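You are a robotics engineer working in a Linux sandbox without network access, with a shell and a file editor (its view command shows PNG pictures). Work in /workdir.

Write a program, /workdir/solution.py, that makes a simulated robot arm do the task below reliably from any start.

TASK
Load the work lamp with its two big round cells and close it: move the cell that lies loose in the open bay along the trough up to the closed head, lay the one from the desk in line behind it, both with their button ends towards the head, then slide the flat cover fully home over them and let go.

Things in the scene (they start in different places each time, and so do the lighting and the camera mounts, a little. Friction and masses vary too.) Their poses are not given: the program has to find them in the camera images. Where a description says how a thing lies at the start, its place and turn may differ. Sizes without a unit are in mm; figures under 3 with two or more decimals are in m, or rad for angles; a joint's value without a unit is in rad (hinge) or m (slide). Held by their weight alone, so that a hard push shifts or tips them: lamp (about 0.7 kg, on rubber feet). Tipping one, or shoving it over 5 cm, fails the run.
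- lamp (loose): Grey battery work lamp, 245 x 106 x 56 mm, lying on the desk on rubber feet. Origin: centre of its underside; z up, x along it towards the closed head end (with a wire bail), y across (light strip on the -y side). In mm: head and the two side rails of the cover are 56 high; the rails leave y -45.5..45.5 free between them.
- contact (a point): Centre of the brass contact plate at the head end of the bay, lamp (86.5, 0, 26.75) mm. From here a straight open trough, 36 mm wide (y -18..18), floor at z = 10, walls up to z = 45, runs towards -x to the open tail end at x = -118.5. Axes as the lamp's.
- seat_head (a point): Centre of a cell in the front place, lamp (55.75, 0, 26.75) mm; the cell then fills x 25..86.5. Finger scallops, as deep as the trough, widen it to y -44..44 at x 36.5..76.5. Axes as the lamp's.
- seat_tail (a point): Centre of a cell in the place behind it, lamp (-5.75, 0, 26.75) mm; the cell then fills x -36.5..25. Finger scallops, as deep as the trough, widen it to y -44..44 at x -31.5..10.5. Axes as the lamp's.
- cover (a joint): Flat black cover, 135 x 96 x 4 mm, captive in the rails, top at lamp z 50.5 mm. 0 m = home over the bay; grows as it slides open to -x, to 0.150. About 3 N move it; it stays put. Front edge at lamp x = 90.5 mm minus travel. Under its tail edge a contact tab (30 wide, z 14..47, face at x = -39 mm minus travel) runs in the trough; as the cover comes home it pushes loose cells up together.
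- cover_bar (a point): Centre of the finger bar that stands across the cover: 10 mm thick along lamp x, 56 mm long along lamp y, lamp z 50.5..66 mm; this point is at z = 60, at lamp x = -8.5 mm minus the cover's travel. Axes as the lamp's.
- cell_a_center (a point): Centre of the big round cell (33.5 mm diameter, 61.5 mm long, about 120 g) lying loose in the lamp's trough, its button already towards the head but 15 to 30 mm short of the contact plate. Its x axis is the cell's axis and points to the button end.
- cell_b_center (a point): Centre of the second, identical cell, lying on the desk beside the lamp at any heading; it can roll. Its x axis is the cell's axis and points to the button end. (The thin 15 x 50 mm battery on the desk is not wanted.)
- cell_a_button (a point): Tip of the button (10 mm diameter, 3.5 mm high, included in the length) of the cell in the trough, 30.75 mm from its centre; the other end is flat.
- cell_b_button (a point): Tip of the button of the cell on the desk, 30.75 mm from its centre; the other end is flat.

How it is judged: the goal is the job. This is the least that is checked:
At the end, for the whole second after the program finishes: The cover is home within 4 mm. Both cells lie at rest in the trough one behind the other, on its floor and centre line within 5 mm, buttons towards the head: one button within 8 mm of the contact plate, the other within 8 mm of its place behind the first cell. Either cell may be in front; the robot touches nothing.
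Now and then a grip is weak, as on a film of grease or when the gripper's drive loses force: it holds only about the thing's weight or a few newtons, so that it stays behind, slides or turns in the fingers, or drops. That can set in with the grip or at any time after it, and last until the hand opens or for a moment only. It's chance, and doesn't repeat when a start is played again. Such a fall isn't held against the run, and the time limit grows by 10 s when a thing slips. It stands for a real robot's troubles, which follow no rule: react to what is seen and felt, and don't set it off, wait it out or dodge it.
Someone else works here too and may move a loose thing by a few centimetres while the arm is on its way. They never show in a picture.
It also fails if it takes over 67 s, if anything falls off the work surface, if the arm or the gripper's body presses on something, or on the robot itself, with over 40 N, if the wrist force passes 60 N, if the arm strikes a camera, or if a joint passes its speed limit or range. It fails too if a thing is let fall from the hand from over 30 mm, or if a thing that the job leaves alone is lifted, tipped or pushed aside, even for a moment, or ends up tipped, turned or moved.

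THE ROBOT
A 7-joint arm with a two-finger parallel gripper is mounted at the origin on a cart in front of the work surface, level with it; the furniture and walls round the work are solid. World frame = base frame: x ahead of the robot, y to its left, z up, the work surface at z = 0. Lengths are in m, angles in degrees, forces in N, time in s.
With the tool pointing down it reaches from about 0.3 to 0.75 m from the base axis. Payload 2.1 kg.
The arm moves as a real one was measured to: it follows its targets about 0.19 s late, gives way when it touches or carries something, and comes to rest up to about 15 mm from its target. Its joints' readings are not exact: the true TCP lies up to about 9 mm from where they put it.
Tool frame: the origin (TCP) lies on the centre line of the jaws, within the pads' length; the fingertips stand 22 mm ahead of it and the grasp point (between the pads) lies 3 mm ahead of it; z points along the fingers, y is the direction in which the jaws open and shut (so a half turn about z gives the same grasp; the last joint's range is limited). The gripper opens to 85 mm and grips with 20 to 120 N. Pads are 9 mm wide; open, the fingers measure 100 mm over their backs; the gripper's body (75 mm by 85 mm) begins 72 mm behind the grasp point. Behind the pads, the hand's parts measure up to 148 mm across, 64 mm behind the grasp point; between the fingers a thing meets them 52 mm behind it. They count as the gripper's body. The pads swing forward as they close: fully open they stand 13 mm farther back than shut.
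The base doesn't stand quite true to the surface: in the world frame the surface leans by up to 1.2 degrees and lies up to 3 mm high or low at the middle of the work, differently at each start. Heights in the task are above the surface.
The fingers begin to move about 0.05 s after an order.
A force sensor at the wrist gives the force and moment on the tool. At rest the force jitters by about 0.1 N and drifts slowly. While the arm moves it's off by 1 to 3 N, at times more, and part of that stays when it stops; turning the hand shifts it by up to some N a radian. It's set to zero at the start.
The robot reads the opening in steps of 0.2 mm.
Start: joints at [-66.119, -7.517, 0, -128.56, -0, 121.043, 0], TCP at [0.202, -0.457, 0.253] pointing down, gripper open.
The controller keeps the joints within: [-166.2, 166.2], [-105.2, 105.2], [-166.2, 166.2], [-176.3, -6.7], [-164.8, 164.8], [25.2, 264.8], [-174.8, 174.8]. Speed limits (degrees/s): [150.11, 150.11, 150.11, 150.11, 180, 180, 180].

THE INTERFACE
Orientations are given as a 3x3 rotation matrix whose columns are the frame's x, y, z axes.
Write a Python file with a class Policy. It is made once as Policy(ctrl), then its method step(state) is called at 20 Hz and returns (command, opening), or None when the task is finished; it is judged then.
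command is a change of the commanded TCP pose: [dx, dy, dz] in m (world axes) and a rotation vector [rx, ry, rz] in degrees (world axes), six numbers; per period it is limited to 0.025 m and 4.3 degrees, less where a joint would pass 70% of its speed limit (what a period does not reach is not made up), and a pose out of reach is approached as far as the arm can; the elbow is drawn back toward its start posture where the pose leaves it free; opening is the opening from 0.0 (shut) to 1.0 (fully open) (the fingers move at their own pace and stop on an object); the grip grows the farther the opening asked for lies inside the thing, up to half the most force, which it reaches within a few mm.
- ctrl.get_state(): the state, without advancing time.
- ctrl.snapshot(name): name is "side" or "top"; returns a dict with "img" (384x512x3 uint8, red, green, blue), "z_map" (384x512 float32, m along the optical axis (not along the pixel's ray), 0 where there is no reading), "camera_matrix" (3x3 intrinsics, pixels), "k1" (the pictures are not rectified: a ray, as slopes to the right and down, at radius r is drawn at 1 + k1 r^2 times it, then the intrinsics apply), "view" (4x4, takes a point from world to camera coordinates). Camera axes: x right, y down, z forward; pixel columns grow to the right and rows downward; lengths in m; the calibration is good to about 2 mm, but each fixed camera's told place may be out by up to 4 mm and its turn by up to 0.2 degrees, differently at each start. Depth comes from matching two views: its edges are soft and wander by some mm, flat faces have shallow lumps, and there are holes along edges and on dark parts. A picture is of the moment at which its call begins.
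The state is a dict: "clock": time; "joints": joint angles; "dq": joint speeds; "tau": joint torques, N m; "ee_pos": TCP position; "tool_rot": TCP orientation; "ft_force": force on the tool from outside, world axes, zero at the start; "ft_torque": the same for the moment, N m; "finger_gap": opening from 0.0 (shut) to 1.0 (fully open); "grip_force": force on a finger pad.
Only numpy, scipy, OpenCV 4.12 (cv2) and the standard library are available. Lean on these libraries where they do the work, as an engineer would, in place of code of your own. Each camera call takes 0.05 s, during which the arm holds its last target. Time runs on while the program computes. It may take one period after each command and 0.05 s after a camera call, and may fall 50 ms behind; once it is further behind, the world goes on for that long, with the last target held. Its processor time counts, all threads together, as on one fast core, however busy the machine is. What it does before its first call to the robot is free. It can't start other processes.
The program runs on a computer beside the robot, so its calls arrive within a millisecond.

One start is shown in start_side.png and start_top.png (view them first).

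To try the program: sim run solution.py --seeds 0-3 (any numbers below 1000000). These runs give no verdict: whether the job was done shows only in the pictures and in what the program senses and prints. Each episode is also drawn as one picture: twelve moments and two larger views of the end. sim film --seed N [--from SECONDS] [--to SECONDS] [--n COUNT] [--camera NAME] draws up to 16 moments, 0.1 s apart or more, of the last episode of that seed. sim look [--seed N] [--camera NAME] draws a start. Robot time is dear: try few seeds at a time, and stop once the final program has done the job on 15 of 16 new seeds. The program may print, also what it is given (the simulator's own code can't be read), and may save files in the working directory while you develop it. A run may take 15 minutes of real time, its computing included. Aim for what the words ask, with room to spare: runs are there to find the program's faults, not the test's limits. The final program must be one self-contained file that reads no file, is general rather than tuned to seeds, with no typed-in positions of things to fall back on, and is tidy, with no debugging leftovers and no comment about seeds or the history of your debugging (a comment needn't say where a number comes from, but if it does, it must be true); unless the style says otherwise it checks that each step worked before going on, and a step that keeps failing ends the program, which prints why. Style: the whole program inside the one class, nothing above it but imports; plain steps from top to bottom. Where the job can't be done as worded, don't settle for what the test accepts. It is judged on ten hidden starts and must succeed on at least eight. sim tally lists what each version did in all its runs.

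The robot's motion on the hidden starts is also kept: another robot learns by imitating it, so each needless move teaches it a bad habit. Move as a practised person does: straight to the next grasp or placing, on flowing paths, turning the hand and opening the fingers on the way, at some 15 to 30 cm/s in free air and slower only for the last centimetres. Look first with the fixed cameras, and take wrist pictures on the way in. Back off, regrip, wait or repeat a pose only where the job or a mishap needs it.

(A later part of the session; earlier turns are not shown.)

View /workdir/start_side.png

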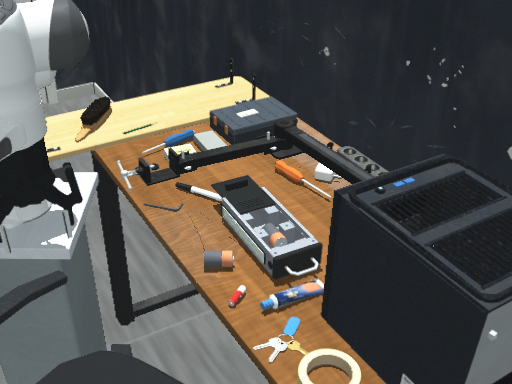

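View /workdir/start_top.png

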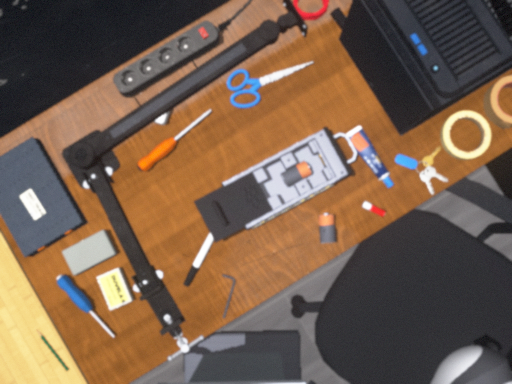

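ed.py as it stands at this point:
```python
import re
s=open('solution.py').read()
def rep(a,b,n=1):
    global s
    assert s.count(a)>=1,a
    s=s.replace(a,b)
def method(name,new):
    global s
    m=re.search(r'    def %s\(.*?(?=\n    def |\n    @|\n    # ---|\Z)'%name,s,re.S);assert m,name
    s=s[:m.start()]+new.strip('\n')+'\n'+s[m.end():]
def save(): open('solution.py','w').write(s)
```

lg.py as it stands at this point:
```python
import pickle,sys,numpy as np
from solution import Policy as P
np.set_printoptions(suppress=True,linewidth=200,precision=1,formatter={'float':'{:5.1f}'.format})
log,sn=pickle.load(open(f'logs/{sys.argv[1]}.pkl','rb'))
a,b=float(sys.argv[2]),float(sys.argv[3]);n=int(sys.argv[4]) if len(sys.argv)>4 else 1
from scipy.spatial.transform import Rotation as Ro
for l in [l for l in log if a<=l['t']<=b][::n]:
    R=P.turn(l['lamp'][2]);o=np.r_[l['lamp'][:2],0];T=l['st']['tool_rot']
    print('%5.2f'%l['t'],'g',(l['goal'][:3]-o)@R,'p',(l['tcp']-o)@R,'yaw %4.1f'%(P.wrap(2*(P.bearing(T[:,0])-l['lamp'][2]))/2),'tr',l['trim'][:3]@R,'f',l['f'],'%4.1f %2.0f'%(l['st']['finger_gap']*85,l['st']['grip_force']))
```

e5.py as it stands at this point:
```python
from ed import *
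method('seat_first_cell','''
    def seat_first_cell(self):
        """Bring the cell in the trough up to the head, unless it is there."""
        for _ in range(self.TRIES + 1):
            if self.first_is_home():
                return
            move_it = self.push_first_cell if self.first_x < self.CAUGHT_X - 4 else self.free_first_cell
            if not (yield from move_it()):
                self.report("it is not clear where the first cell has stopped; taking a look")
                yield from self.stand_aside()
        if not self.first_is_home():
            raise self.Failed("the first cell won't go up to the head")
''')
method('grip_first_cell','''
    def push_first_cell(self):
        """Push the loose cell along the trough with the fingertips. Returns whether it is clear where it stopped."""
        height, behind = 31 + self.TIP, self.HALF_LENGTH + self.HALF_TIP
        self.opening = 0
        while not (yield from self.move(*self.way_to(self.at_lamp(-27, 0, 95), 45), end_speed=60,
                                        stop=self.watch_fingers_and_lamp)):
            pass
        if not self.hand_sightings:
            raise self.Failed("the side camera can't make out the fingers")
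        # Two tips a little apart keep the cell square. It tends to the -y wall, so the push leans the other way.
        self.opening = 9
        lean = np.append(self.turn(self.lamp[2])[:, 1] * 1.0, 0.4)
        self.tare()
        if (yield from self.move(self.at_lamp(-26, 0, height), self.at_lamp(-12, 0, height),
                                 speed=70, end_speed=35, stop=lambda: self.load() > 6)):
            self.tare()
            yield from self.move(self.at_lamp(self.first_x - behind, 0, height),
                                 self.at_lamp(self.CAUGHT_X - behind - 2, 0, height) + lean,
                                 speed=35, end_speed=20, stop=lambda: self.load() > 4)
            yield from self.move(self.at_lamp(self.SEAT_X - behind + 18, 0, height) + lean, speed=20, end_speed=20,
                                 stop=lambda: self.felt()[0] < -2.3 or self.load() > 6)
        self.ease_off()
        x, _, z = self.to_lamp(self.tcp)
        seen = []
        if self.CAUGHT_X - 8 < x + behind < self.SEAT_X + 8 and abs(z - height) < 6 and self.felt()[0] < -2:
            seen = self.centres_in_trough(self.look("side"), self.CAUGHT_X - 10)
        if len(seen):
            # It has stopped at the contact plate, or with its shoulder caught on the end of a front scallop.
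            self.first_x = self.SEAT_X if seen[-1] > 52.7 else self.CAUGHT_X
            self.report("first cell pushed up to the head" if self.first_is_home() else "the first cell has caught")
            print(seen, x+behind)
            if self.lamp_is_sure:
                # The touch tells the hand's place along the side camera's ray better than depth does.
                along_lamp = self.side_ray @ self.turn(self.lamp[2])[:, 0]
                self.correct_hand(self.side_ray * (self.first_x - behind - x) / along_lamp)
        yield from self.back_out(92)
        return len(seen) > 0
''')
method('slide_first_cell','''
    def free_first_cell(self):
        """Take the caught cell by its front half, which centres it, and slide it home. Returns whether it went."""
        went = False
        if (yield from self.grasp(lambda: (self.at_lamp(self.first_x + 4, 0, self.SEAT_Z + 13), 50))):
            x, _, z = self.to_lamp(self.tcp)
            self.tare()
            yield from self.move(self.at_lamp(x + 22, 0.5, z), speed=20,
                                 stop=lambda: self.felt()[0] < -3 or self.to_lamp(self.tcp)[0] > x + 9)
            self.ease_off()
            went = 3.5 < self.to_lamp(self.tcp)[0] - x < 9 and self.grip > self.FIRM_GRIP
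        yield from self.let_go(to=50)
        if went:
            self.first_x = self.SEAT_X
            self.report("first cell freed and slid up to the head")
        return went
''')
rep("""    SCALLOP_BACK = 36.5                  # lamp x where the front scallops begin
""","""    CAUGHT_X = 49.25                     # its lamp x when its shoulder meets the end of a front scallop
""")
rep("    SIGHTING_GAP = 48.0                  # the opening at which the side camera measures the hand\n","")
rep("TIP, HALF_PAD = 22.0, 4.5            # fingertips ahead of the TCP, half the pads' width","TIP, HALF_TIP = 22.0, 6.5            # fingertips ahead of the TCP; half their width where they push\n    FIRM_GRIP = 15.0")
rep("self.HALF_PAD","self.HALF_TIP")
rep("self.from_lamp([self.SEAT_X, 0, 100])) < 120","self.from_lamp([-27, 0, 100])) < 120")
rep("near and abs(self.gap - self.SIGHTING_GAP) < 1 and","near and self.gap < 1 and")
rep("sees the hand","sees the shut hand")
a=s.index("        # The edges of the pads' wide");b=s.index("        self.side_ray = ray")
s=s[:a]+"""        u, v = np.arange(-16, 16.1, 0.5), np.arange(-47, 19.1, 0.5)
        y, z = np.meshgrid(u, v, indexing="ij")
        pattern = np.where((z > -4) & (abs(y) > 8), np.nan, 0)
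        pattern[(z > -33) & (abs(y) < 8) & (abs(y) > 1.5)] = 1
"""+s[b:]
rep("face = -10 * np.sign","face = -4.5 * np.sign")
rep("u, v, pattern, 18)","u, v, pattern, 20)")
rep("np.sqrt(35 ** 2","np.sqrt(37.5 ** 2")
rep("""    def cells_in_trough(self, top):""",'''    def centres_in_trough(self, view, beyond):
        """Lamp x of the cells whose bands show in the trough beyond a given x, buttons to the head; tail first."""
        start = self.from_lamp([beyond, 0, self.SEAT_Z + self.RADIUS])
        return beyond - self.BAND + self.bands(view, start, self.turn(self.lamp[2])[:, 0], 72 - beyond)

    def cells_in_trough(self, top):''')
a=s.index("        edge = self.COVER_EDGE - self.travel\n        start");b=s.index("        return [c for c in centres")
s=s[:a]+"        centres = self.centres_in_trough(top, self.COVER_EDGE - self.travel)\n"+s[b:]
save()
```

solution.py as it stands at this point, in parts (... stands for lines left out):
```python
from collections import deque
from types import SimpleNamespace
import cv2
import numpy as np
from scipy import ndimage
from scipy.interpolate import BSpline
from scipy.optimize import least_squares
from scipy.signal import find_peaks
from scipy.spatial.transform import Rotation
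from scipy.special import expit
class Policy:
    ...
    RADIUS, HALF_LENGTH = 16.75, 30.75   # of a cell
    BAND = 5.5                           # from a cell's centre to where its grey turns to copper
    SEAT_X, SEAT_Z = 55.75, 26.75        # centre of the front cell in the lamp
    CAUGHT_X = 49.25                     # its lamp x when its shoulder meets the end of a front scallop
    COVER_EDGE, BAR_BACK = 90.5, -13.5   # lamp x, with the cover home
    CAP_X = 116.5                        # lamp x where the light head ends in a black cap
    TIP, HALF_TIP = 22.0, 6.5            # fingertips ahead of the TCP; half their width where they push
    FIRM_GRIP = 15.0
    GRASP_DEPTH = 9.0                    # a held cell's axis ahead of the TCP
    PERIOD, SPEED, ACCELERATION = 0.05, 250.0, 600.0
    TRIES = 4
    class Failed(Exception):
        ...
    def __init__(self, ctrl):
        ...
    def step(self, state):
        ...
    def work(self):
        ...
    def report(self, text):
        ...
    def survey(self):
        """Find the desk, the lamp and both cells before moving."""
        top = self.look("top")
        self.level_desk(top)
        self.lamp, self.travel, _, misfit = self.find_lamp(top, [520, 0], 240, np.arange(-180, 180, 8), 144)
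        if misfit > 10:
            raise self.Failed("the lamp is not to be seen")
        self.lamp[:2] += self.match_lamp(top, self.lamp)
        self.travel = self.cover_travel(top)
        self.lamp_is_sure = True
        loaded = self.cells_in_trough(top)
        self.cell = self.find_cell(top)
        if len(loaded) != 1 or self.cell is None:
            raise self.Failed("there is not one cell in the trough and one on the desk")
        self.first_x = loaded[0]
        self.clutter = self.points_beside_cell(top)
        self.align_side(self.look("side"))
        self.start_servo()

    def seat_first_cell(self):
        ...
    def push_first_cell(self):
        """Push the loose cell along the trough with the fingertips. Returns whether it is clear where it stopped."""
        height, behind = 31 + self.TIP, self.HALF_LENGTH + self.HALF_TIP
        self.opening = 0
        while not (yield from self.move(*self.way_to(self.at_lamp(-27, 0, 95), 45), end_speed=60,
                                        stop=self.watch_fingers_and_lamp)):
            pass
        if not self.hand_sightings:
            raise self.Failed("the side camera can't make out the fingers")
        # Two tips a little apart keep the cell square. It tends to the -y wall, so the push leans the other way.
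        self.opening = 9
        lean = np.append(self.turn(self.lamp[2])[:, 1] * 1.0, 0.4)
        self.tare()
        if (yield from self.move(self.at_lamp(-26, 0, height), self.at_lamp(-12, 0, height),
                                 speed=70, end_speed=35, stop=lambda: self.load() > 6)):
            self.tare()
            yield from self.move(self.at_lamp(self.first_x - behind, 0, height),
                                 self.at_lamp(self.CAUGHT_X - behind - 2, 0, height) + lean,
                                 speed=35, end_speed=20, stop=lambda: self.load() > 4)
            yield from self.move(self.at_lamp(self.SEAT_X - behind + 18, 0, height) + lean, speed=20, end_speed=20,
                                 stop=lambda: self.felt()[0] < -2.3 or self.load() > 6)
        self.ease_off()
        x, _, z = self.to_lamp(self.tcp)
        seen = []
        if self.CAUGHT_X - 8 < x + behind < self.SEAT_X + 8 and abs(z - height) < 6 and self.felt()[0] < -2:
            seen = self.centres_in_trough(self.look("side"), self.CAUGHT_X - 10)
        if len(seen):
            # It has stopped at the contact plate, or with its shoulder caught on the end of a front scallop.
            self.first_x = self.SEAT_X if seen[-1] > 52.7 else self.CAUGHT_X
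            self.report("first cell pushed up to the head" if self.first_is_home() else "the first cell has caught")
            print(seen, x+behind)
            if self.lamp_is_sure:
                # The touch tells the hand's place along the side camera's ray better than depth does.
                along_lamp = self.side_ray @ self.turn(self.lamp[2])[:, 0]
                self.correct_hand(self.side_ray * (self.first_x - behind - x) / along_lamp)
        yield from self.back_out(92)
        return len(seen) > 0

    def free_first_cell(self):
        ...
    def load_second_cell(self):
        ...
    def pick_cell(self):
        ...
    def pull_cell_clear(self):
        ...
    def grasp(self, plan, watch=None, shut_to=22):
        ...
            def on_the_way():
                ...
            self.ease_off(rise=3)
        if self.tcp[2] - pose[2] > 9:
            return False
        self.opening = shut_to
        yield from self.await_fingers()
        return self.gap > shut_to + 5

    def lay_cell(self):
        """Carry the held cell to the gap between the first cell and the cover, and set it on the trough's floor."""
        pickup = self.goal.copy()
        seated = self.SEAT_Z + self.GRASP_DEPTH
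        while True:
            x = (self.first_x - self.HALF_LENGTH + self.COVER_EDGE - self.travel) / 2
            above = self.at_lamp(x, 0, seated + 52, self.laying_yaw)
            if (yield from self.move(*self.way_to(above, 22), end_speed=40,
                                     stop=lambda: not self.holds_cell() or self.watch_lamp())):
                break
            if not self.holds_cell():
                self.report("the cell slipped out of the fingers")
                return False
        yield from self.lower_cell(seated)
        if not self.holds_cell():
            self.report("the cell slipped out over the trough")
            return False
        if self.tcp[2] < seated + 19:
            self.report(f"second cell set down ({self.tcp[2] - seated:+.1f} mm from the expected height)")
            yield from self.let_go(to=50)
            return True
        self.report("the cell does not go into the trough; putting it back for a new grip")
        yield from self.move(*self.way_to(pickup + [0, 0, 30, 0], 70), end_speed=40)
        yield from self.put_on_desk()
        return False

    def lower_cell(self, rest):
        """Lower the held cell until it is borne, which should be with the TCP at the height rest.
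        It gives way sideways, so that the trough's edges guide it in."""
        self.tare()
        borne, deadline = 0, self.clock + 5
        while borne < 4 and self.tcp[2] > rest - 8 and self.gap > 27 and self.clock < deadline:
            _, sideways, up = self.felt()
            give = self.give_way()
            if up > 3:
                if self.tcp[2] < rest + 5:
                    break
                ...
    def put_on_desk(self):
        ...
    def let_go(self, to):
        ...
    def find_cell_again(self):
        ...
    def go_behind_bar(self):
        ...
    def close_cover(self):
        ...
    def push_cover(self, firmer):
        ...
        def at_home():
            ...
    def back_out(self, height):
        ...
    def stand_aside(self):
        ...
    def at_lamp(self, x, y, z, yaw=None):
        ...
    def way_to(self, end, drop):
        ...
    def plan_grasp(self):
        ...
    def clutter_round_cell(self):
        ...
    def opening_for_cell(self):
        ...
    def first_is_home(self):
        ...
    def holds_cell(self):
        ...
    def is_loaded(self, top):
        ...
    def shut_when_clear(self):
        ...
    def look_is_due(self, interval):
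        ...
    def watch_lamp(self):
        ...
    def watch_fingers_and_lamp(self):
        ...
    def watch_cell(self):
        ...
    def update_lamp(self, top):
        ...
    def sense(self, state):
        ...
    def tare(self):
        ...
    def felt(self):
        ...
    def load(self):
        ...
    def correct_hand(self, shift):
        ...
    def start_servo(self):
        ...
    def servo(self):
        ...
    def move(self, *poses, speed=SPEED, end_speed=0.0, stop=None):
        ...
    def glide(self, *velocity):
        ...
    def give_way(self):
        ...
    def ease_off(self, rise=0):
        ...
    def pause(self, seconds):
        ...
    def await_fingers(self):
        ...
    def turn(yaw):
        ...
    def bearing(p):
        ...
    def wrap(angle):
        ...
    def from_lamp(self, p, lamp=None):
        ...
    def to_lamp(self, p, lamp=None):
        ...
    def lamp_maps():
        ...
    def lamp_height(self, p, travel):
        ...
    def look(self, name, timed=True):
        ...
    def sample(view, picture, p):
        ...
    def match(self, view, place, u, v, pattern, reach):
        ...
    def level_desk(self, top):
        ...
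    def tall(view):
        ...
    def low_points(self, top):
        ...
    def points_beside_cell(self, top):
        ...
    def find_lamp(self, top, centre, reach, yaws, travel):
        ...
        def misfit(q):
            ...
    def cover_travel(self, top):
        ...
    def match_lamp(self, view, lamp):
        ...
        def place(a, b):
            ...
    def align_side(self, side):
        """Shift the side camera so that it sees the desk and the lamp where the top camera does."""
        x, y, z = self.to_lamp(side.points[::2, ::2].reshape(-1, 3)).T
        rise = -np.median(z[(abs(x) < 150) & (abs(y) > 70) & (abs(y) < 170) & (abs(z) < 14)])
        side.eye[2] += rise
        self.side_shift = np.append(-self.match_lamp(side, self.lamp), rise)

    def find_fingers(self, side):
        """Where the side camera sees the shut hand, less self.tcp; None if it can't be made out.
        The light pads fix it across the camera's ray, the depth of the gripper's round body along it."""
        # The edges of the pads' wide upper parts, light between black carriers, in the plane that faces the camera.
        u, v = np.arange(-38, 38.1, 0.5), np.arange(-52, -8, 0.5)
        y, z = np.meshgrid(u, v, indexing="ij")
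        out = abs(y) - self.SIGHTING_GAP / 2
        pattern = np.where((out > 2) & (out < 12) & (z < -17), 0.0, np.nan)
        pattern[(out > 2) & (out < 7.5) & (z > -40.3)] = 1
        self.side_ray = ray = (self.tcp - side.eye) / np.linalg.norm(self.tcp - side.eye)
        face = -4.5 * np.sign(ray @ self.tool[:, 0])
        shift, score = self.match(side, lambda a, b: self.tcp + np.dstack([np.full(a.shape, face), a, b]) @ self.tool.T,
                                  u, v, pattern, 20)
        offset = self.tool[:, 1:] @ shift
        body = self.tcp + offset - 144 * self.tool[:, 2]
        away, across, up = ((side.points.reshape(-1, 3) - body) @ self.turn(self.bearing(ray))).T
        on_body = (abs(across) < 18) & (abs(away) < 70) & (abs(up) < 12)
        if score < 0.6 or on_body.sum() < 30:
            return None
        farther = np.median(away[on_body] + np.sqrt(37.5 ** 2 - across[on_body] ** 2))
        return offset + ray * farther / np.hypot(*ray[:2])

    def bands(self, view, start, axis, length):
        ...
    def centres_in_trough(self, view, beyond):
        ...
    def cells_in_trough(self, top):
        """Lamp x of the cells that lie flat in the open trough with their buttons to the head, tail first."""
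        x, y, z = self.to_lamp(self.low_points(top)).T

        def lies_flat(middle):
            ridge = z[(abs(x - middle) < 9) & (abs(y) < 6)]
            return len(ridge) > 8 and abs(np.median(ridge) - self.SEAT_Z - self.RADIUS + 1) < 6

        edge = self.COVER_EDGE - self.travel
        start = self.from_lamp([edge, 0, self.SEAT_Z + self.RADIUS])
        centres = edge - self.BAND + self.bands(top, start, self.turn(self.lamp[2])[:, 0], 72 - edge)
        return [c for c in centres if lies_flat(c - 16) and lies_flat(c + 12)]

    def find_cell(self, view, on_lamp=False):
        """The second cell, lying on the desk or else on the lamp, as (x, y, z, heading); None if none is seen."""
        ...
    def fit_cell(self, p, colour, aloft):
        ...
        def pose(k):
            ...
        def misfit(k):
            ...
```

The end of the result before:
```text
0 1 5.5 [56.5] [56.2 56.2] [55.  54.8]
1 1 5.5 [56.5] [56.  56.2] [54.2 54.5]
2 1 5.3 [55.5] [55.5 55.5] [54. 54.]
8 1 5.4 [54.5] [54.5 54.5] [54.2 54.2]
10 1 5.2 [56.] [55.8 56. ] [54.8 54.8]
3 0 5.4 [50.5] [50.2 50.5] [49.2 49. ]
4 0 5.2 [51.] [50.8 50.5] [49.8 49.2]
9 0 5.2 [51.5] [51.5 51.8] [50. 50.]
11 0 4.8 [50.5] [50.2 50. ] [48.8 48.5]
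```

```bash
cd /workdir; cat > e6.py <<'E'
from ed import *
rep("""            seen = self.centres_in_trough(self.look("side"), self.CAUGHT_X - 10)
""","""            seen = self.centres_in_trough(self.look("side"), self.CAUGHT_X - 10) - self.side_excess
""")
rep("""            self.first_x = self.SEAT_X if seen[-1] > 52.7 else self.CAUGHT_X
""","""            self.first_x = seen[-1]
            self.first_x = self.SEAT_X if self.first_is_home() else self.CAUGHT_X
""")
rep("""        self.align_side(self.look("side"))
""","""        side = self.look("side")
        self.align_side(side)
        self.side_excess = np.mean([x - self.first_x for x in self.centres_in_trough(side, self.first_x - 10)] or 0)
""")
rep("""        self.side_shift = np.append(-self.match_lamp(side, self.lamp), rise)
""","""        self.side_shift = np.append(-self.match_lamp(side, self.lamp), rise)
        side.eye[:2] += self.side_shift[:2]
""")
method('lay_cell','''
    def lay_cell(self):
        """Carry the held cell to the gap between the first cell and the cover, and set it on the trough's floor."""
        pickup, seated = self.goal.copy(), self.SEAT_Z + self.GRASP_DEPTH

        def weak_over_desk():
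            return self.grip < self.FIRM_GRIP and np.linalg.norm(self.tcp[:2] - pickup[:2]) < 30 and pickup[2] < 32

        arrived = False
        while not arrived and self.holds_cell() and not weak_over_desk():
            x = (self.first_x - self.HALF_LENGTH + self.COVER_EDGE - self.travel) / 2
            arrived = yield from self.move(*self.way_to(self.at_lamp(x, 0, seated + 52, self.laying_yaw), 22), end_speed=50,
                                           stop=lambda: not self.holds_cell() or weak_over_desk() or self.watch_lamp())
        if arrived:
            yield from self.lower_cell(seated)
        if not self.holds_cell():
            self.report("the cell has slipped out of the fingers")
            return False
        if arrived and self.tcp[2] < seated + 19:
            self.report(f"second cell set down ({self.tcp[2] - seated:+.1f} mm from the expected height)")
            yield from self.let_go(to=50)
            return True
        if arrived:
            self.report("the cell does not go into the trough; putting it back for a new grip")
            yield from self.move(*self.way_to(pickup + [0, 0, 30, 0], 70), end_speed=50)
        else:
            self.report("the grip has gone weak; putting the cell back for a new one")
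            self.ease_off()
            yield from self.move(np.append(pickup[:2], [min(self.goal[2], pickup[2] + 25), self.goal[3]]), end_speed=50)
        yield from self.put_on_desk()
        return False
''')
save()
E
python3 e6.py; cat solution.py devtail.py > dev.py; sim run dev.py --seeds 3-4 | grep -v drawn
```

```text
seed 3: stopped at 2.58 s: the program stopped with an error, or used up its computing time (2.58 s, 0.28 s of it while the program computed)
  peaks (forces smoothed over 0.04 s; joint_speed as a share of its limit): {'wrist_N': 1.15, 'joint_speed': 0.19}
  printed:
    Traceback (most recent call last):
      File "/workdir/dev.py", line 926, in step
        t=_t.process_time(); r=super().step(st)
                               ~~~~~~~~~~~~^^^^
      File "/workdir/dev.py", line 54, in step
        next(self.job)
        ~~~~^^^^^^^^^^
      File "/workdir/dev.py", line 66, in work
        yield from self.seat_first_cell()
      File "/workdir/dev.py", line 101, in seat_first_cell
        if not (yield from move_it()):
                ^^^^^^^^^^^^^^^^^^^^
      File "/workdir/dev.py", line 111, in push_first_cell
        while not (yield from self.move(*self.way_to(self.at_lamp(-27, 0, 95), 45), end_speed=60,
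                   ^^^^^^^^^^^^^^^^^^^^^^^^^^^^^^^^^^^^^^^^^^^^^^^^^^^^^^^^^^^^^^^^^^^^^^^^^^^^^^
      File "/workdir/dev.py", line 590, in move
        if stop is not None and stop():
                                ~~~~^^
      File "/workdir/dev.py", line 467, in watch_fingers_and_lamp
        shift = self.find_fingers(self.look("side", timed=False))
      File "/workdir/dev.py", line 924, in find_fingers
        r=super().find_fingers(v); print('   fingers %.1f'%s.clock, None if r is None else (r+s.hand_shift).round(1), s.to_lamp(s.tcp).round()); return r
      File "/workdir/dev.py", line 822, in find_fingers
        out = abs(y) - self.SIGHTING_GAP / 2
                       ^^^^^^^^^^^^^^^^^
    AttributeError: 'Policy' object has no attribute 'SIGHTING_GAP'
seed 4: stopped at 2.72 s: the program stopped with an error, or used up its computing time (2.72 s, 0.27 s of it while the program computed)
  peaks (forces smoothed over 0.04 s; joint_speed as a share of its limit): {'wrist_N': 1.15, 'joint_speed': 0.22}
  printed:
    Traceback (most recent call last):
      File "/workdir/dev.py", line 926, in step
        t=_t.process_time(); r=super().step(st)
                               ~~~~~~~~~~~~^^^^
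      File "/workdir/dev.py", line 54, in step
        next(self.job)
        ~~~~^^^^^^^^^^
      File "/workdir/dev.py", line 66, in work
        yield from self.seat_first_cell()
      File "/workdir/dev.py", line 101, in seat_first_cell
        if not (yield from move_it()):
                ^^^^^^^^^^^^^^^^^^^^
      File "/workdir/dev.py", line 111, in push_first_cell
        while not (yield from self.move(*self.way_to(self.at_lamp(-27, 0, 95), 45), end_speed=60,
                   ^^^^^^^^^^^^^^^^^^^^^^^^^^^^^^^^^^^^^^^^^^^^^^^^^^^^^^^^^^^^^^^^^^^^^^^^^^^^^^
      File "/workdir/dev.py", line 590, in move
        if stop is not None and stop():
                                ~~~~^^
      File "/workdir/dev.py", line 467, in watch_fingers_and_lamp
        shift = self.find_fingers(self.look("side", timed=False))
      File "/workdir/dev.py", line 924, in find_fingers
        r=super().find_fingers(v); print('   fingers %.1f'%s.clock, None if r is None else (r+s.hand_shift).round(1), s.to_lamp(s.tcp).round()); return r
      File "/workdir/dev.py", line 822, in find_fingers
        out = abs(y) - self.SIGHTING_GAP / 2
                       ^^^^^^^^^^^^^^^^^
    AttributeError: 'Policy' object has no attribute 'SIGHTING_GAP'
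2 run
```

```bash
cd /workdir; cat > e7.py <<'E'
import ed
from ed import rep,save
s=ed.s
a=s.index("        # The edges of the pads' wide");b=s.index("        self.side_ray = ray")
rep(s[a:b],"""        u, v = np.arange(-16, 16.1, 0.5), np.arange(-47, 19.1, 0.5)
        y, z = np.meshgrid(u, v, indexing="ij")
        pattern = np.where((z > -4) & (abs(y) > 8), np.nan, 0)
        pattern[(z > -33) & (abs(y) < 8) & (abs(y) > 1.5)] = 1
""")
a=s.index("        edge = self.COVER_EDGE - self.travel\n        start");b=s.index("        return [c for c in centres")
rep(s[a:b],"        centres = self.centres_in_trough(top, self.COVER_EDGE - self.travel)\n")
save()
E
python3 e7.py; grep -c '' solution.py; grep -o 'def [a-z_]*' solution.py | sort | uniq -d; cat solution.py devtail.py > dev.py; sim run dev.py --seeds 3-4 | grep -v drawn
```

```text
907
def misfit
seed 3: ran (43.43 s, 0.42 s of it while the program computed)
  peaks (forces smoothed over 0.04 s; joint_speed as a share of its limit): {'wrist_N': 7.43, 'joint_speed': 0.35}
  printed:
       fingers 2.5 [ 0.5  1.  -3. ] [  -6. -100.  152.]
       fingers 2.8 [-0.2  2.8 -4.4] [-22. -36. 124.]
      5.2 s  first cell pushed up to the head
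    [54.25] 56.63011031996041
     10.5 s  the cell does not go into the trough; putting it back for a new grip
     18.4 s  the cell does not go into the trough; putting it back for a new grip
     26.5 s  the cell does not go into the trough; putting it back for a new grip
     35.7 s  second cell set down (+2.7 mm from the expected height)
     37.5 s  both cells lie in the trough
     40.1 s  cover pushed (+0.9 mm from where it should stop)
     41.9 s  the cover is seen -0.2 mm open
     41.9 s  both cells are in and the cover is home
    log 23 lamp [ 617.9 -127.   -63.3] travel 140 A 54.2 cell [ 461. -158.   17.  -88.] hs [ 0.2  3.  -4.4]
seed 4: ran (19.08 s, 0.38 s of it while the program computed)
  peaks (forces smoothed over 0.04 s; joint_speed as a share of its limit): {'wrist_N': 6.8, 'joint_speed': 0.34}
  printed:
       fingers 2.7 [-4.6  4.3 -2.6] [ 20. -87. 145.]
       fingers 3.0 [-5.2  3.7 -1.3] [-19. -28. 119.]
      5.4 s  first cell pushed up to the head
    [55.25] 59.26796511389131
     11.4 s  second cell set down (+2.4 mm from the expected height)
     13.1 s  both cells lie in the trough
     15.8 s  cover pushed (+0.9 mm from where it should stop)
     17.6 s  the cover is seen -0.8 mm open
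     17.6 s  both cells are in and the cover is home
    log 22 lamp [605.1 -82.3 -76.1] travel 145 A 55.2 cell [ 480. -124.   17. -101.] hs [-4.6  7.7 -4.2]
2 run
```

```bash
cd /workdir; python3 lg.py 23 9 10.7 2; echo; python3 lg.py 23 17.4 18.5 2; echo;  python3 lg.py 23 34 35.8 2; echo; python3 lg.py 22 9.5 11.5 2;python3 lg.py 23 11.5 16 3
```

```text
 9.08 g [-31.1 -98.1 109.1] p [-36.6 -134.2 100.5] yaw -25.3 tr [ -1.8   0.8   4.5] f [ -0.1   0.1  -1.5] 30.5 44
 9.18 g [-27.0 -76.9 109.7] p [-36.1 -123.0 108.4] yaw -23.4 tr [ -1.4   0.1   3.8] f [  1.0  -0.3  -1.4] 30.5 44
 9.28 g [-22.9 -55.7 109.3] p [-35.2 -107.2 115.0] yaw -20.3 tr [ -0.8  -0.0   3.0] f [  0.2  -1.0  -0.9] 30.5 44
 9.38 g [-18.8 -34.6 107.5] p [-32.9 -86.3 119.2] yaw -16.6 tr [ -0.2   0.0   2.0] f [  0.2  -1.0  -1.2] 30.5 44
 9.53 g [-14.1 -10.2 101.0] p [-27.9 -53.9 118.6] yaw -11.2 tr [  0.4   0.3   0.8] f [  0.7   0.6  -0.1] 30.5 44
 9.63 g [-12.5  -1.8  94.0] p [-24.2 -35.6 113.9] yaw -8.1 tr [  1.3   0.8  -0.2] f [  0.0  -0.1  -0.6] 30.5 44
 9.73 g [-12.1  -0.0  87.8] p [-21.0 -19.4 106.3] yaw -5.0 tr [  2.1   1.4  -0.8] f [  1.4   1.0  -0.7] 30.5 44
 9.83 g [-12.1  -0.0  82.8] p [-19.2  -8.7  95.8] yaw -3.0 tr [  3.2   2.4  -0.5] f [  0.1   0.6  -1.0] 30.5 44
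 9.93 g [-12.1  -0.0  77.8] p [-18.8  -4.6  85.3] yaw -1.8 tr [  4.7   4.2   1.1] f [ -0.1  -0.3  -1.0] 30.5 44
10.03 g [-12.1  -0.0  72.8] p [-17.9  -3.4  78.0] yaw -1.2 tr [  6.1   5.6   3.2] f [ -0.7  -1.1   1.3] 29.3 66
10.13 g [-15.7  -0.7  76.9] p [-15.7  -0.7  76.9] yaw -0.7 tr [  6.7   5.5   3.1] f [ -1.2  -0.9   3.4] 29.3 66
10.23 g [-15.7  -0.7  71.9] p [-14.0   1.5  78.3] yaw -0.3 tr [  6.7   4.1   0.6] f [  0.1  -0.8   0.5] 29.3 66
10.33 g [-15.7  -0.7  66.9] p [-14.1   2.0  78.3] yaw -0.1 tr [  6.4   3.2  -0.8] f [  0.4  -0.3   0.9] 29.3 66
10.43 g [-14.2   1.4  76.7] p [-14.2   1.4  76.7] yaw -0.1 tr [  6.0   2.9  -1.6] f [  0.3   0.4   3.9] 29.3 66
10.53 g [-13.8   1.5  77.1] p [-13.7   1.5  75.6] yaw -0.1 tr [  5.4   2.4  -3.7] f [ -0.2  -0.0   5.8] 29.3 67
10.63 g [-13.9   0.9  84.5] p [-13.1   2.8  76.6] yaw  0.1 tr [  4.8   1.4  -6.3] f [ -0.9  -1.1   3.3] 29.3 66

17.43 g [-14.7  -9.4 100.5] p [-24.9 -56.5 118.8] yaw -8.7 tr [  2.5  -1.9   0.9] f [ -0.3   0.5  -1.8] 29.7 60
17.53 g [-13.1  -1.4  93.4] p [-22.1 -37.2 113.9] yaw -5.9 tr [  3.0  -1.0  -0.2] f [  0.0  -0.4  -1.8] 29.7 60
17.63 g [-12.9   0.0  87.8] p [-19.5 -20.6 106.0] yaw -3.2 tr [  3.5  -0.0  -0.7] f [  0.0   1.1  -1.2] 29.7 60
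17.73 g [-12.9   0.0  82.8] p [-18.4 -10.0  95.1] yaw -1.5 tr [  4.3   1.4  -0.5] f [ -0.2   1.2  -0.3] 29.7 60
17.83 g [-12.9   0.0  77.8] p [-18.4  -6.0  84.7] yaw -0.6 tr [  5.4   3.6   1.3] f [ -1.4  -0.2  -0.8] 29.7 60
17.93 g [-12.9  -0.0  72.8] p [-17.6  -4.4  77.8] yaw -0.1 tr [  6.5   4.6   3.4] f [ -0.1  -1.6   2.4] 29.7 61
18.03 g [-15.4  -1.8  76.7] p [-15.4  -1.7  76.7] yaw  0.2 tr [  6.8   4.6   3.3] f [ -0.7  -1.6   4.4] 29.7 61
18.13 g [-15.4  -1.8  71.7] p [-13.8   0.3  78.0] yaw  0.4 tr [  6.5   4.0   0.9] f [ -0.3  -1.3   2.3] 29.7 61
18.23 g [-15.4  -1.8  66.7] p [-13.7   0.6  78.0] yaw  0.4 tr [  6.2   3.1  -0.4] f [  0.5  -0.3   2.3] 29.7 61
18.33 g [-13.7  -0.0  76.6] p [-13.7  -0.0  76.6] yaw  0.4 tr [  5.8   2.8  -1.3] f [  0.4   0.6   5.3] 29.7 61
18.43 g [-13.5  -0.1  80.6] p [-13.2   0.5  76.3] yaw  0.4 tr [  5.1   2.3  -3.4] f [ -1.2  -1.7   4.7] 29.7 61

34.03 g [-12.9  -0.0  75.2] p [-17.5  -4.4  79.4] yaw -0.2 tr [  6.3   4.2   3.1] f [  0.8  -1.5  -0.5] 29.7 61
34.13 g [-15.8  -2.6  76.9] p [-15.8  -2.2  76.9] yaw  0.2 tr [  6.7   4.2   3.9] f [ -0.2  -2.2   3.7] 29.7 61
34.23 g [-14.7  -1.0  74.9] p [-13.9   0.2  77.8] yaw  0.4 tr [  6.6   3.9   2.1] f [  0.1  -1.4   1.9] 29.7 61
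34.33 g [-14.7  -1.1  69.9] p [-13.4   0.8  78.3] yaw  0.5 tr [  6.4   3.4   0.3] f [  0.1  -1.3   1.2] 29.7 61
34.43 g [-13.5   0.5  77.6] p [-13.5   0.5  77.6] yaw  0.5 tr [  6.1   2.8  -0.4] f [  0.9  -1.3   3.1] 29.7 61
34.53 g [-13.0   0.4  76.2] p [-13.0   0.4  76.2] yaw  0.5 tr [  5.6   2.6  -1.8] f [  0.2  -0.7   4.6] 29.7 61
34.63 g [-12.7   0.2  73.9] p [-12.3   1.3  76.9] yaw  0.5 tr [  4.9   2.6  -3.7] f [ -0.4  -1.6   3.0] 29.7 61
34.73 g [-12.7   0.2  68.9] p [-12.2   1.1  76.2] yaw  0.5 tr [  4.7   1.9  -3.8] f [  0.7  -1.4  -0.1] 29.7 61
34.83 g [-12.7   0.2  63.9] p [-12.2  -1.0  72.4] yaw  0.4 tr [  4.6   2.6  -2.4] f [  1.7  -1.1   0.2] 29.7 61
34.93 g [-12.7   0.2  58.9] p [-11.8  -3.6  67.1] yaw  0.3 tr [  4.3   4.2  -1.1] f [  2.1  -1.2   0.5] 29.7 61
35.03 g [-12.7   0.2  53.9] p [-11.4  -2.8  62.8] yaw  0.3 tr [  3.9   5.0  -0.5] f [  0.4   0.2   0.6] 29.7 61
35.13 g [-12.7   0.2  49.1] p [-11.9  -1.1  59.3] yaw  0.4 tr [  3.8   4.8  -0.7] f [  1.8  -0.9   0.8] 29.7 61
35.23 g [-12.7   0.2  45.4] p [-12.0  -0.7  55.0] yaw  0.5 tr [  3.6   5.0  -0.8] f [  2.0  -1.0  -0.1] 29.7 61
35.33 g [-12.7   0.2  42.7] p [-12.2  -0.7  50.0] yaw  0.5 tr [  3.4   5.4  -0.6] f [  1.7  -0.5   0.1] 29.7 61
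35.43 g [-12.7   0.2  40.8] p [-12.5  -0.6  45.4] yaw  0.5 tr [  3.3   5.7  -0.2] f [  1.3  -0.6  -0.2] 29.7 61
35.53 g [-12.7   0.2  39.2] p [-12.8  -0.5  42.0] yaw  0.6 tr [  3.4   5.9   0.2] f [  0.4  -0.8  -0.0] 29.7 61
35.63 g [-12.7   0.2  37.6] p [-13.7  -0.4  39.8] yaw  0.6 tr [  3.8   6.1   0.5] f [  0.7  -0.8  -0.2] 29.7 61
35.73 g [-14.3  -0.3  38.5] p [-14.3  -0.3  38.5] yaw  0.7 tr [  4.4   6.2   0.7] f [ -0.1  -2.2   5.8] 29.7 61

 9.53 g [-10.5 -21.5 105.7] p [ -1.6 -73.9 118.2] yaw -15.4 tr [ -1.6   1.2   2.4] f [  0.6   0.2   0.4] 29.7 61
 9.68 g [-13.9  -3.8  97.0] p [-11.6 -41.5 116.1] yaw -9.6 tr [ -1.2   1.7   1.4] f [  0.5   1.2   0.5] 29.7 61
 9.78 g [-14.6  -0.1  89.4] p [-16.1 -24.6 109.9] yaw -6.6 tr [ -0.4   2.5   0.5] f [  0.8   1.2   0.4] 29.7 61
 9.88 g [-14.6  -0.0  85.2] p [-19.5 -12.5 100.4] yaw -4.1 tr [  0.5   3.6   0.4] f [ -0.0  -0.8   0.0] 29.7 61
 9.98 g [-14.6  -0.0  80.2] p [-21.3  -7.1  89.5] yaw -2.6 tr [  1.9   5.4   1.4] f [  0.7  -0.3  -0.9] 29.7 61
10.08 g [-14.6  -0.0  75.2] p [-21.2  -5.1  81.2] yaw -1.8 tr [  3.3   7.3   3.4] f [ -0.2  -1.1  -1.9] 29.7 61
10.18 g [-14.6  -0.0  70.2] p [-20.3  -3.5  76.4] yaw -1.2 tr [  4.5   8.2   4.7] f [ -0.4  -0.6  -1.2] 29.7 61
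10.28 g [-14.6  -0.0  65.2] p [-19.1  -1.6  73.8] yaw -0.7 tr [  5.6   8.1   4.8] f [  0.0  -0.5  -1.3] 29.7 61
10.38 g [-14.6  -0.0  60.2] p [-17.6  -0.5  71.6] yaw -0.4 tr [  6.4   7.8   4.1] f [ -0.2  -0.3  -1.1] 29.7 61
10.48 g [-14.6  -0.0  55.2] p [-16.2  -0.8  68.4] yaw -0.2 tr [  6.8   8.1   3.3] f [ -0.1  -0.7  -1.0] 29.7 61
10.58 g [-14.6  -0.0  50.2] p [-15.1  -1.0  63.9] yaw -0.1 tr [  6.8   8.4   2.7] f [  0.2  -0.4  -1.5] 29.7 61
10.68 g [-14.6  -0.0  46.2] p [-14.5   0.5  59.0] yaw -0.1 tr [  6.8   8.1   2.2] f [  0.2   0.0  -0.2] 29.7 61
10.78 g [-14.6  -0.0  43.3] p [-14.6   1.1  53.5] yaw  0.1 tr [  6.9   7.6   1.8] f [  0.3  -0.2  -1.5] 29.7 61
10.88 g [-14.6  -0.0  41.2] p [-14.8   1.2  48.1] yaw  0.1 tr [  7.0   7.3   1.8] f [ -0.3  -0.2  -1.0] 29.7 61
10.98 g [-14.6  -0.0  39.6] p [-14.7   1.2  44.0] yaw  0.2 tr [  7.0   7.0   1.9] f [ -0.4   0.7  -1.1] 29.7 61
11.08 g [-14.6  -0.0  38.0] p [-14.5   1.3  41.4] yaw  0.2 tr [  6.9   6.7   2.0] f [ -0.3   0.3  -0.8] 29.7 61
11.18 g [-14.6  -0.0  36.4] p [-14.1   1.3  40.1] yaw  0.2 tr [  6.7   6.3   1.8] f [  0.2   0.1  -1.0] 29.7 61
11.28 g [-14.6  -0.0  34.8] p [-13.9   1.3  39.2] yaw  0.2 tr [  6.5   5.9   1.4] f [ -0.1  -0.2  -0.8] 29.7 61
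11.38 g [-13.6   1.4  38.1] p [-13.6   1.4  38.1] yaw  0.2 tr [  6.2   5.5   0.9] f [ -1.5  -1.8   5.4] 29.7 62
11.48 g [-13.6   1.4  38.1] p [-13.6   1.4  37.8] yaw  0.3 tr [  5.9   5.1  -0.0] f [ -0.4  -0.2  -0.1] 35.6  0
11.53 g [-39.8 -142.7  91.3] p [-29.6 -110.1 114.7] yaw -15.7 tr [ -2.5  -2.8   5.4] f [ -1.2  -0.8   0.1] 29.3 66
11.68 g [-40.9 -148.9  67.1] p [-37.2 -137.6  97.4] yaw -20.0 tr [ -2.5  -2.3   6.7] f [ -0.3  -0.7  -0.6] 29.3 66
11.83 g [-41.0 -149.5  55.8] p [-43.6 -152.9  76.1] yaw -22.6 tr [ -1.5  -1.2   7.7] f [ -0.4  -0.9  -2.4] 29.3 66
11.98 g [-41.0 -149.5  48.2] p [-46.3 -156.5  62.2] yaw -23.7 tr [  1.0   0.9   6.8] f [ -0.3   0.5  -0.5] 29.3 66
12.13 g [-41.0 -149.5  40.8] p [-45.4 -155.5  55.8] yaw -24.4 tr [  2.5   3.0   4.3] f [  0.4   1.1   0.9] 29.3 66
12.28 g [-41.0 -149.5  35.0] p [-44.3 -154.5  49.4] yaw -24.9 tr [  3.3   4.8   2.3] f [  0.0   0.4   1.5] 29.3 66
12.43 g [-41.0 -149.5  31.4] p [-43.9 -154.3  41.0] yaw -25.2 tr [  4.4   6.7   1.3] f [  0.2   0.4   0.2] 29.3 66
12.58 g [-41.0 -149.5  29.0] p [-43.6 -153.0  34.3] yaw -25.3 tr [  5.4   8.1   1.1] f [  0.0   0.7   0.0] 29.3 66
12.73 g [-41.0 -149.5  26.6] p [-42.4 -150.9  30.5] yaw -25.3 tr [  5.7   8.4   0.9] f [  0.1   0.8   0.4] 29.3 66
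12.88 g [-41.5 -149.7  29.1] p [-41.0 -149.2  29.1] yaw -25.4 tr [  5.5   8.2   0.3] f [ -0.3   0.2   3.3] 29.3 66
13.03 g [-41.5 -149.7  29.1] p [-40.1 -148.6  29.2] yaw -25.5 tr [  5.0   7.7  -1.0] f [  0.3   0.6   1.7] 35.2  0
13.18 g [-41.5 -149.7  29.1] p [-40.0 -148.4  29.3] yaw -25.5 tr [  4.4   7.2  -1.0] f [  0.2   0.5   1.6] 35.2  0
13.33 g [-41.5 -149.7  29.1] p [-40.0 -148.3  29.3] yaw -25.5 tr [  3.8   6.6  -1.0] f [  0.1   0.3   1.7] 35.2  0
13.48 g [-41.4 -149.7  33.6] p [-40.1 -148.2  29.3] yaw -25.5 tr [  3.3   6.0  -1.1] f [  0.2   0.6   1.8] 35.2  0
13.63 g [-41.1 -149.3  51.6] p [-40.1 -148.2  29.4] yaw -25.5 tr [  2.7   5.4  -0.6] f [  0.0   0.6   1.3] 46.0  0
13.78 g [-40.5 -148.7  80.4] p [-38.1 -146.3  34.9] yaw -25.6 tr [  1.6   4.3   1.8] f [  0.7  -0.0   1.5] 46.0  0
13.93 g [-40.2 -148.3  99.1] p [-36.3 -143.7  56.6] yaw -25.6 tr [  0.6   3.1   3.7] f [ -0.0   0.1   1.1] 46.0  0
14.08 g [-40.1 -148.2 104.7] p [-35.2 -141.3  86.8] yaw -25.6 tr [ -0.7   1.3   4.4] f [ -0.8  -0.6   2.9] 46.0  0
14.28 g [-40.1 -148.2 105.0] p [-35.4 -141.2 108.2] yaw -25.7 tr [ -3.0  -2.2   2.5] f [  0.3   0.9   2.6] 46.0  0
14.48 g [-40.5 -149.1  94.8] p [-38.9 -145.3 105.7] yaw -25.7 tr [ -3.4  -3.5   2.9] f [  0.1   0.8   1.3] 46.0  0
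14.63 g [-41.2 -150.7  75.9] p [-43.2 -149.7 101.2] yaw -25.7 tr [ -1.8  -2.7   3.6] f [  0.4   0.4   2.3] 62.0  0
14.83 g [-41.5 -151.4  63.8] p [-47.0 -153.9  84.7] yaw -25.7 tr [  0.4  -1.3   1.9] f [  0.1  -0.8  -0.5] 62.0  0
14.98 g [-41.6 -151.4  53.3] p [-47.2 -154.5  71.7] yaw -25.2 tr [  2.6  -0.2   0.6] f [ -0.2   0.2  -0.4] 62.0  0
15.13 g [-41.5 -151.4  42.8] p [-46.3 -154.8  60.0] yaw -24.7 tr [  4.2   0.8   0.2] f [ -0.5   0.5  -0.0] 62.0  0
15.28 g [-41.4 -151.2  32.3] p [-45.7 -155.3  48.7] yaw -24.3 tr [  5.7   2.2   0.1] f [ -0.2  -0.5  -0.5] 62.0  0
15.43 g [-41.4 -151.1  26.2] p [-45.1 -155.1  38.1] yaw -24.0 tr [  7.1   3.6  -0.1] f [ -0.2   0.0  -0.4] 62.0  0
15.58 g [-41.4 -151.1  25.8] p [-44.0 -153.9  29.3] yaw -23.9 tr [  8.0   4.5  -0.5] f [ -0.6   0.2  -1.2] 62.0  0
15.73 g [-41.4 -151.1  25.8] p [-42.4 -152.1  26.1] yaw -23.7 tr [  8.2   4.7  -0.7] f [  0.2   0.6  -0.7] 62.0  0
15.88 g [-41.4 -151.1  25.8] p [-40.9 -150.5  26.3] yaw -23.6 tr [  7.7   4.2  -1.2] f [  0.1   0.3  -0.6] 41.3  0
```

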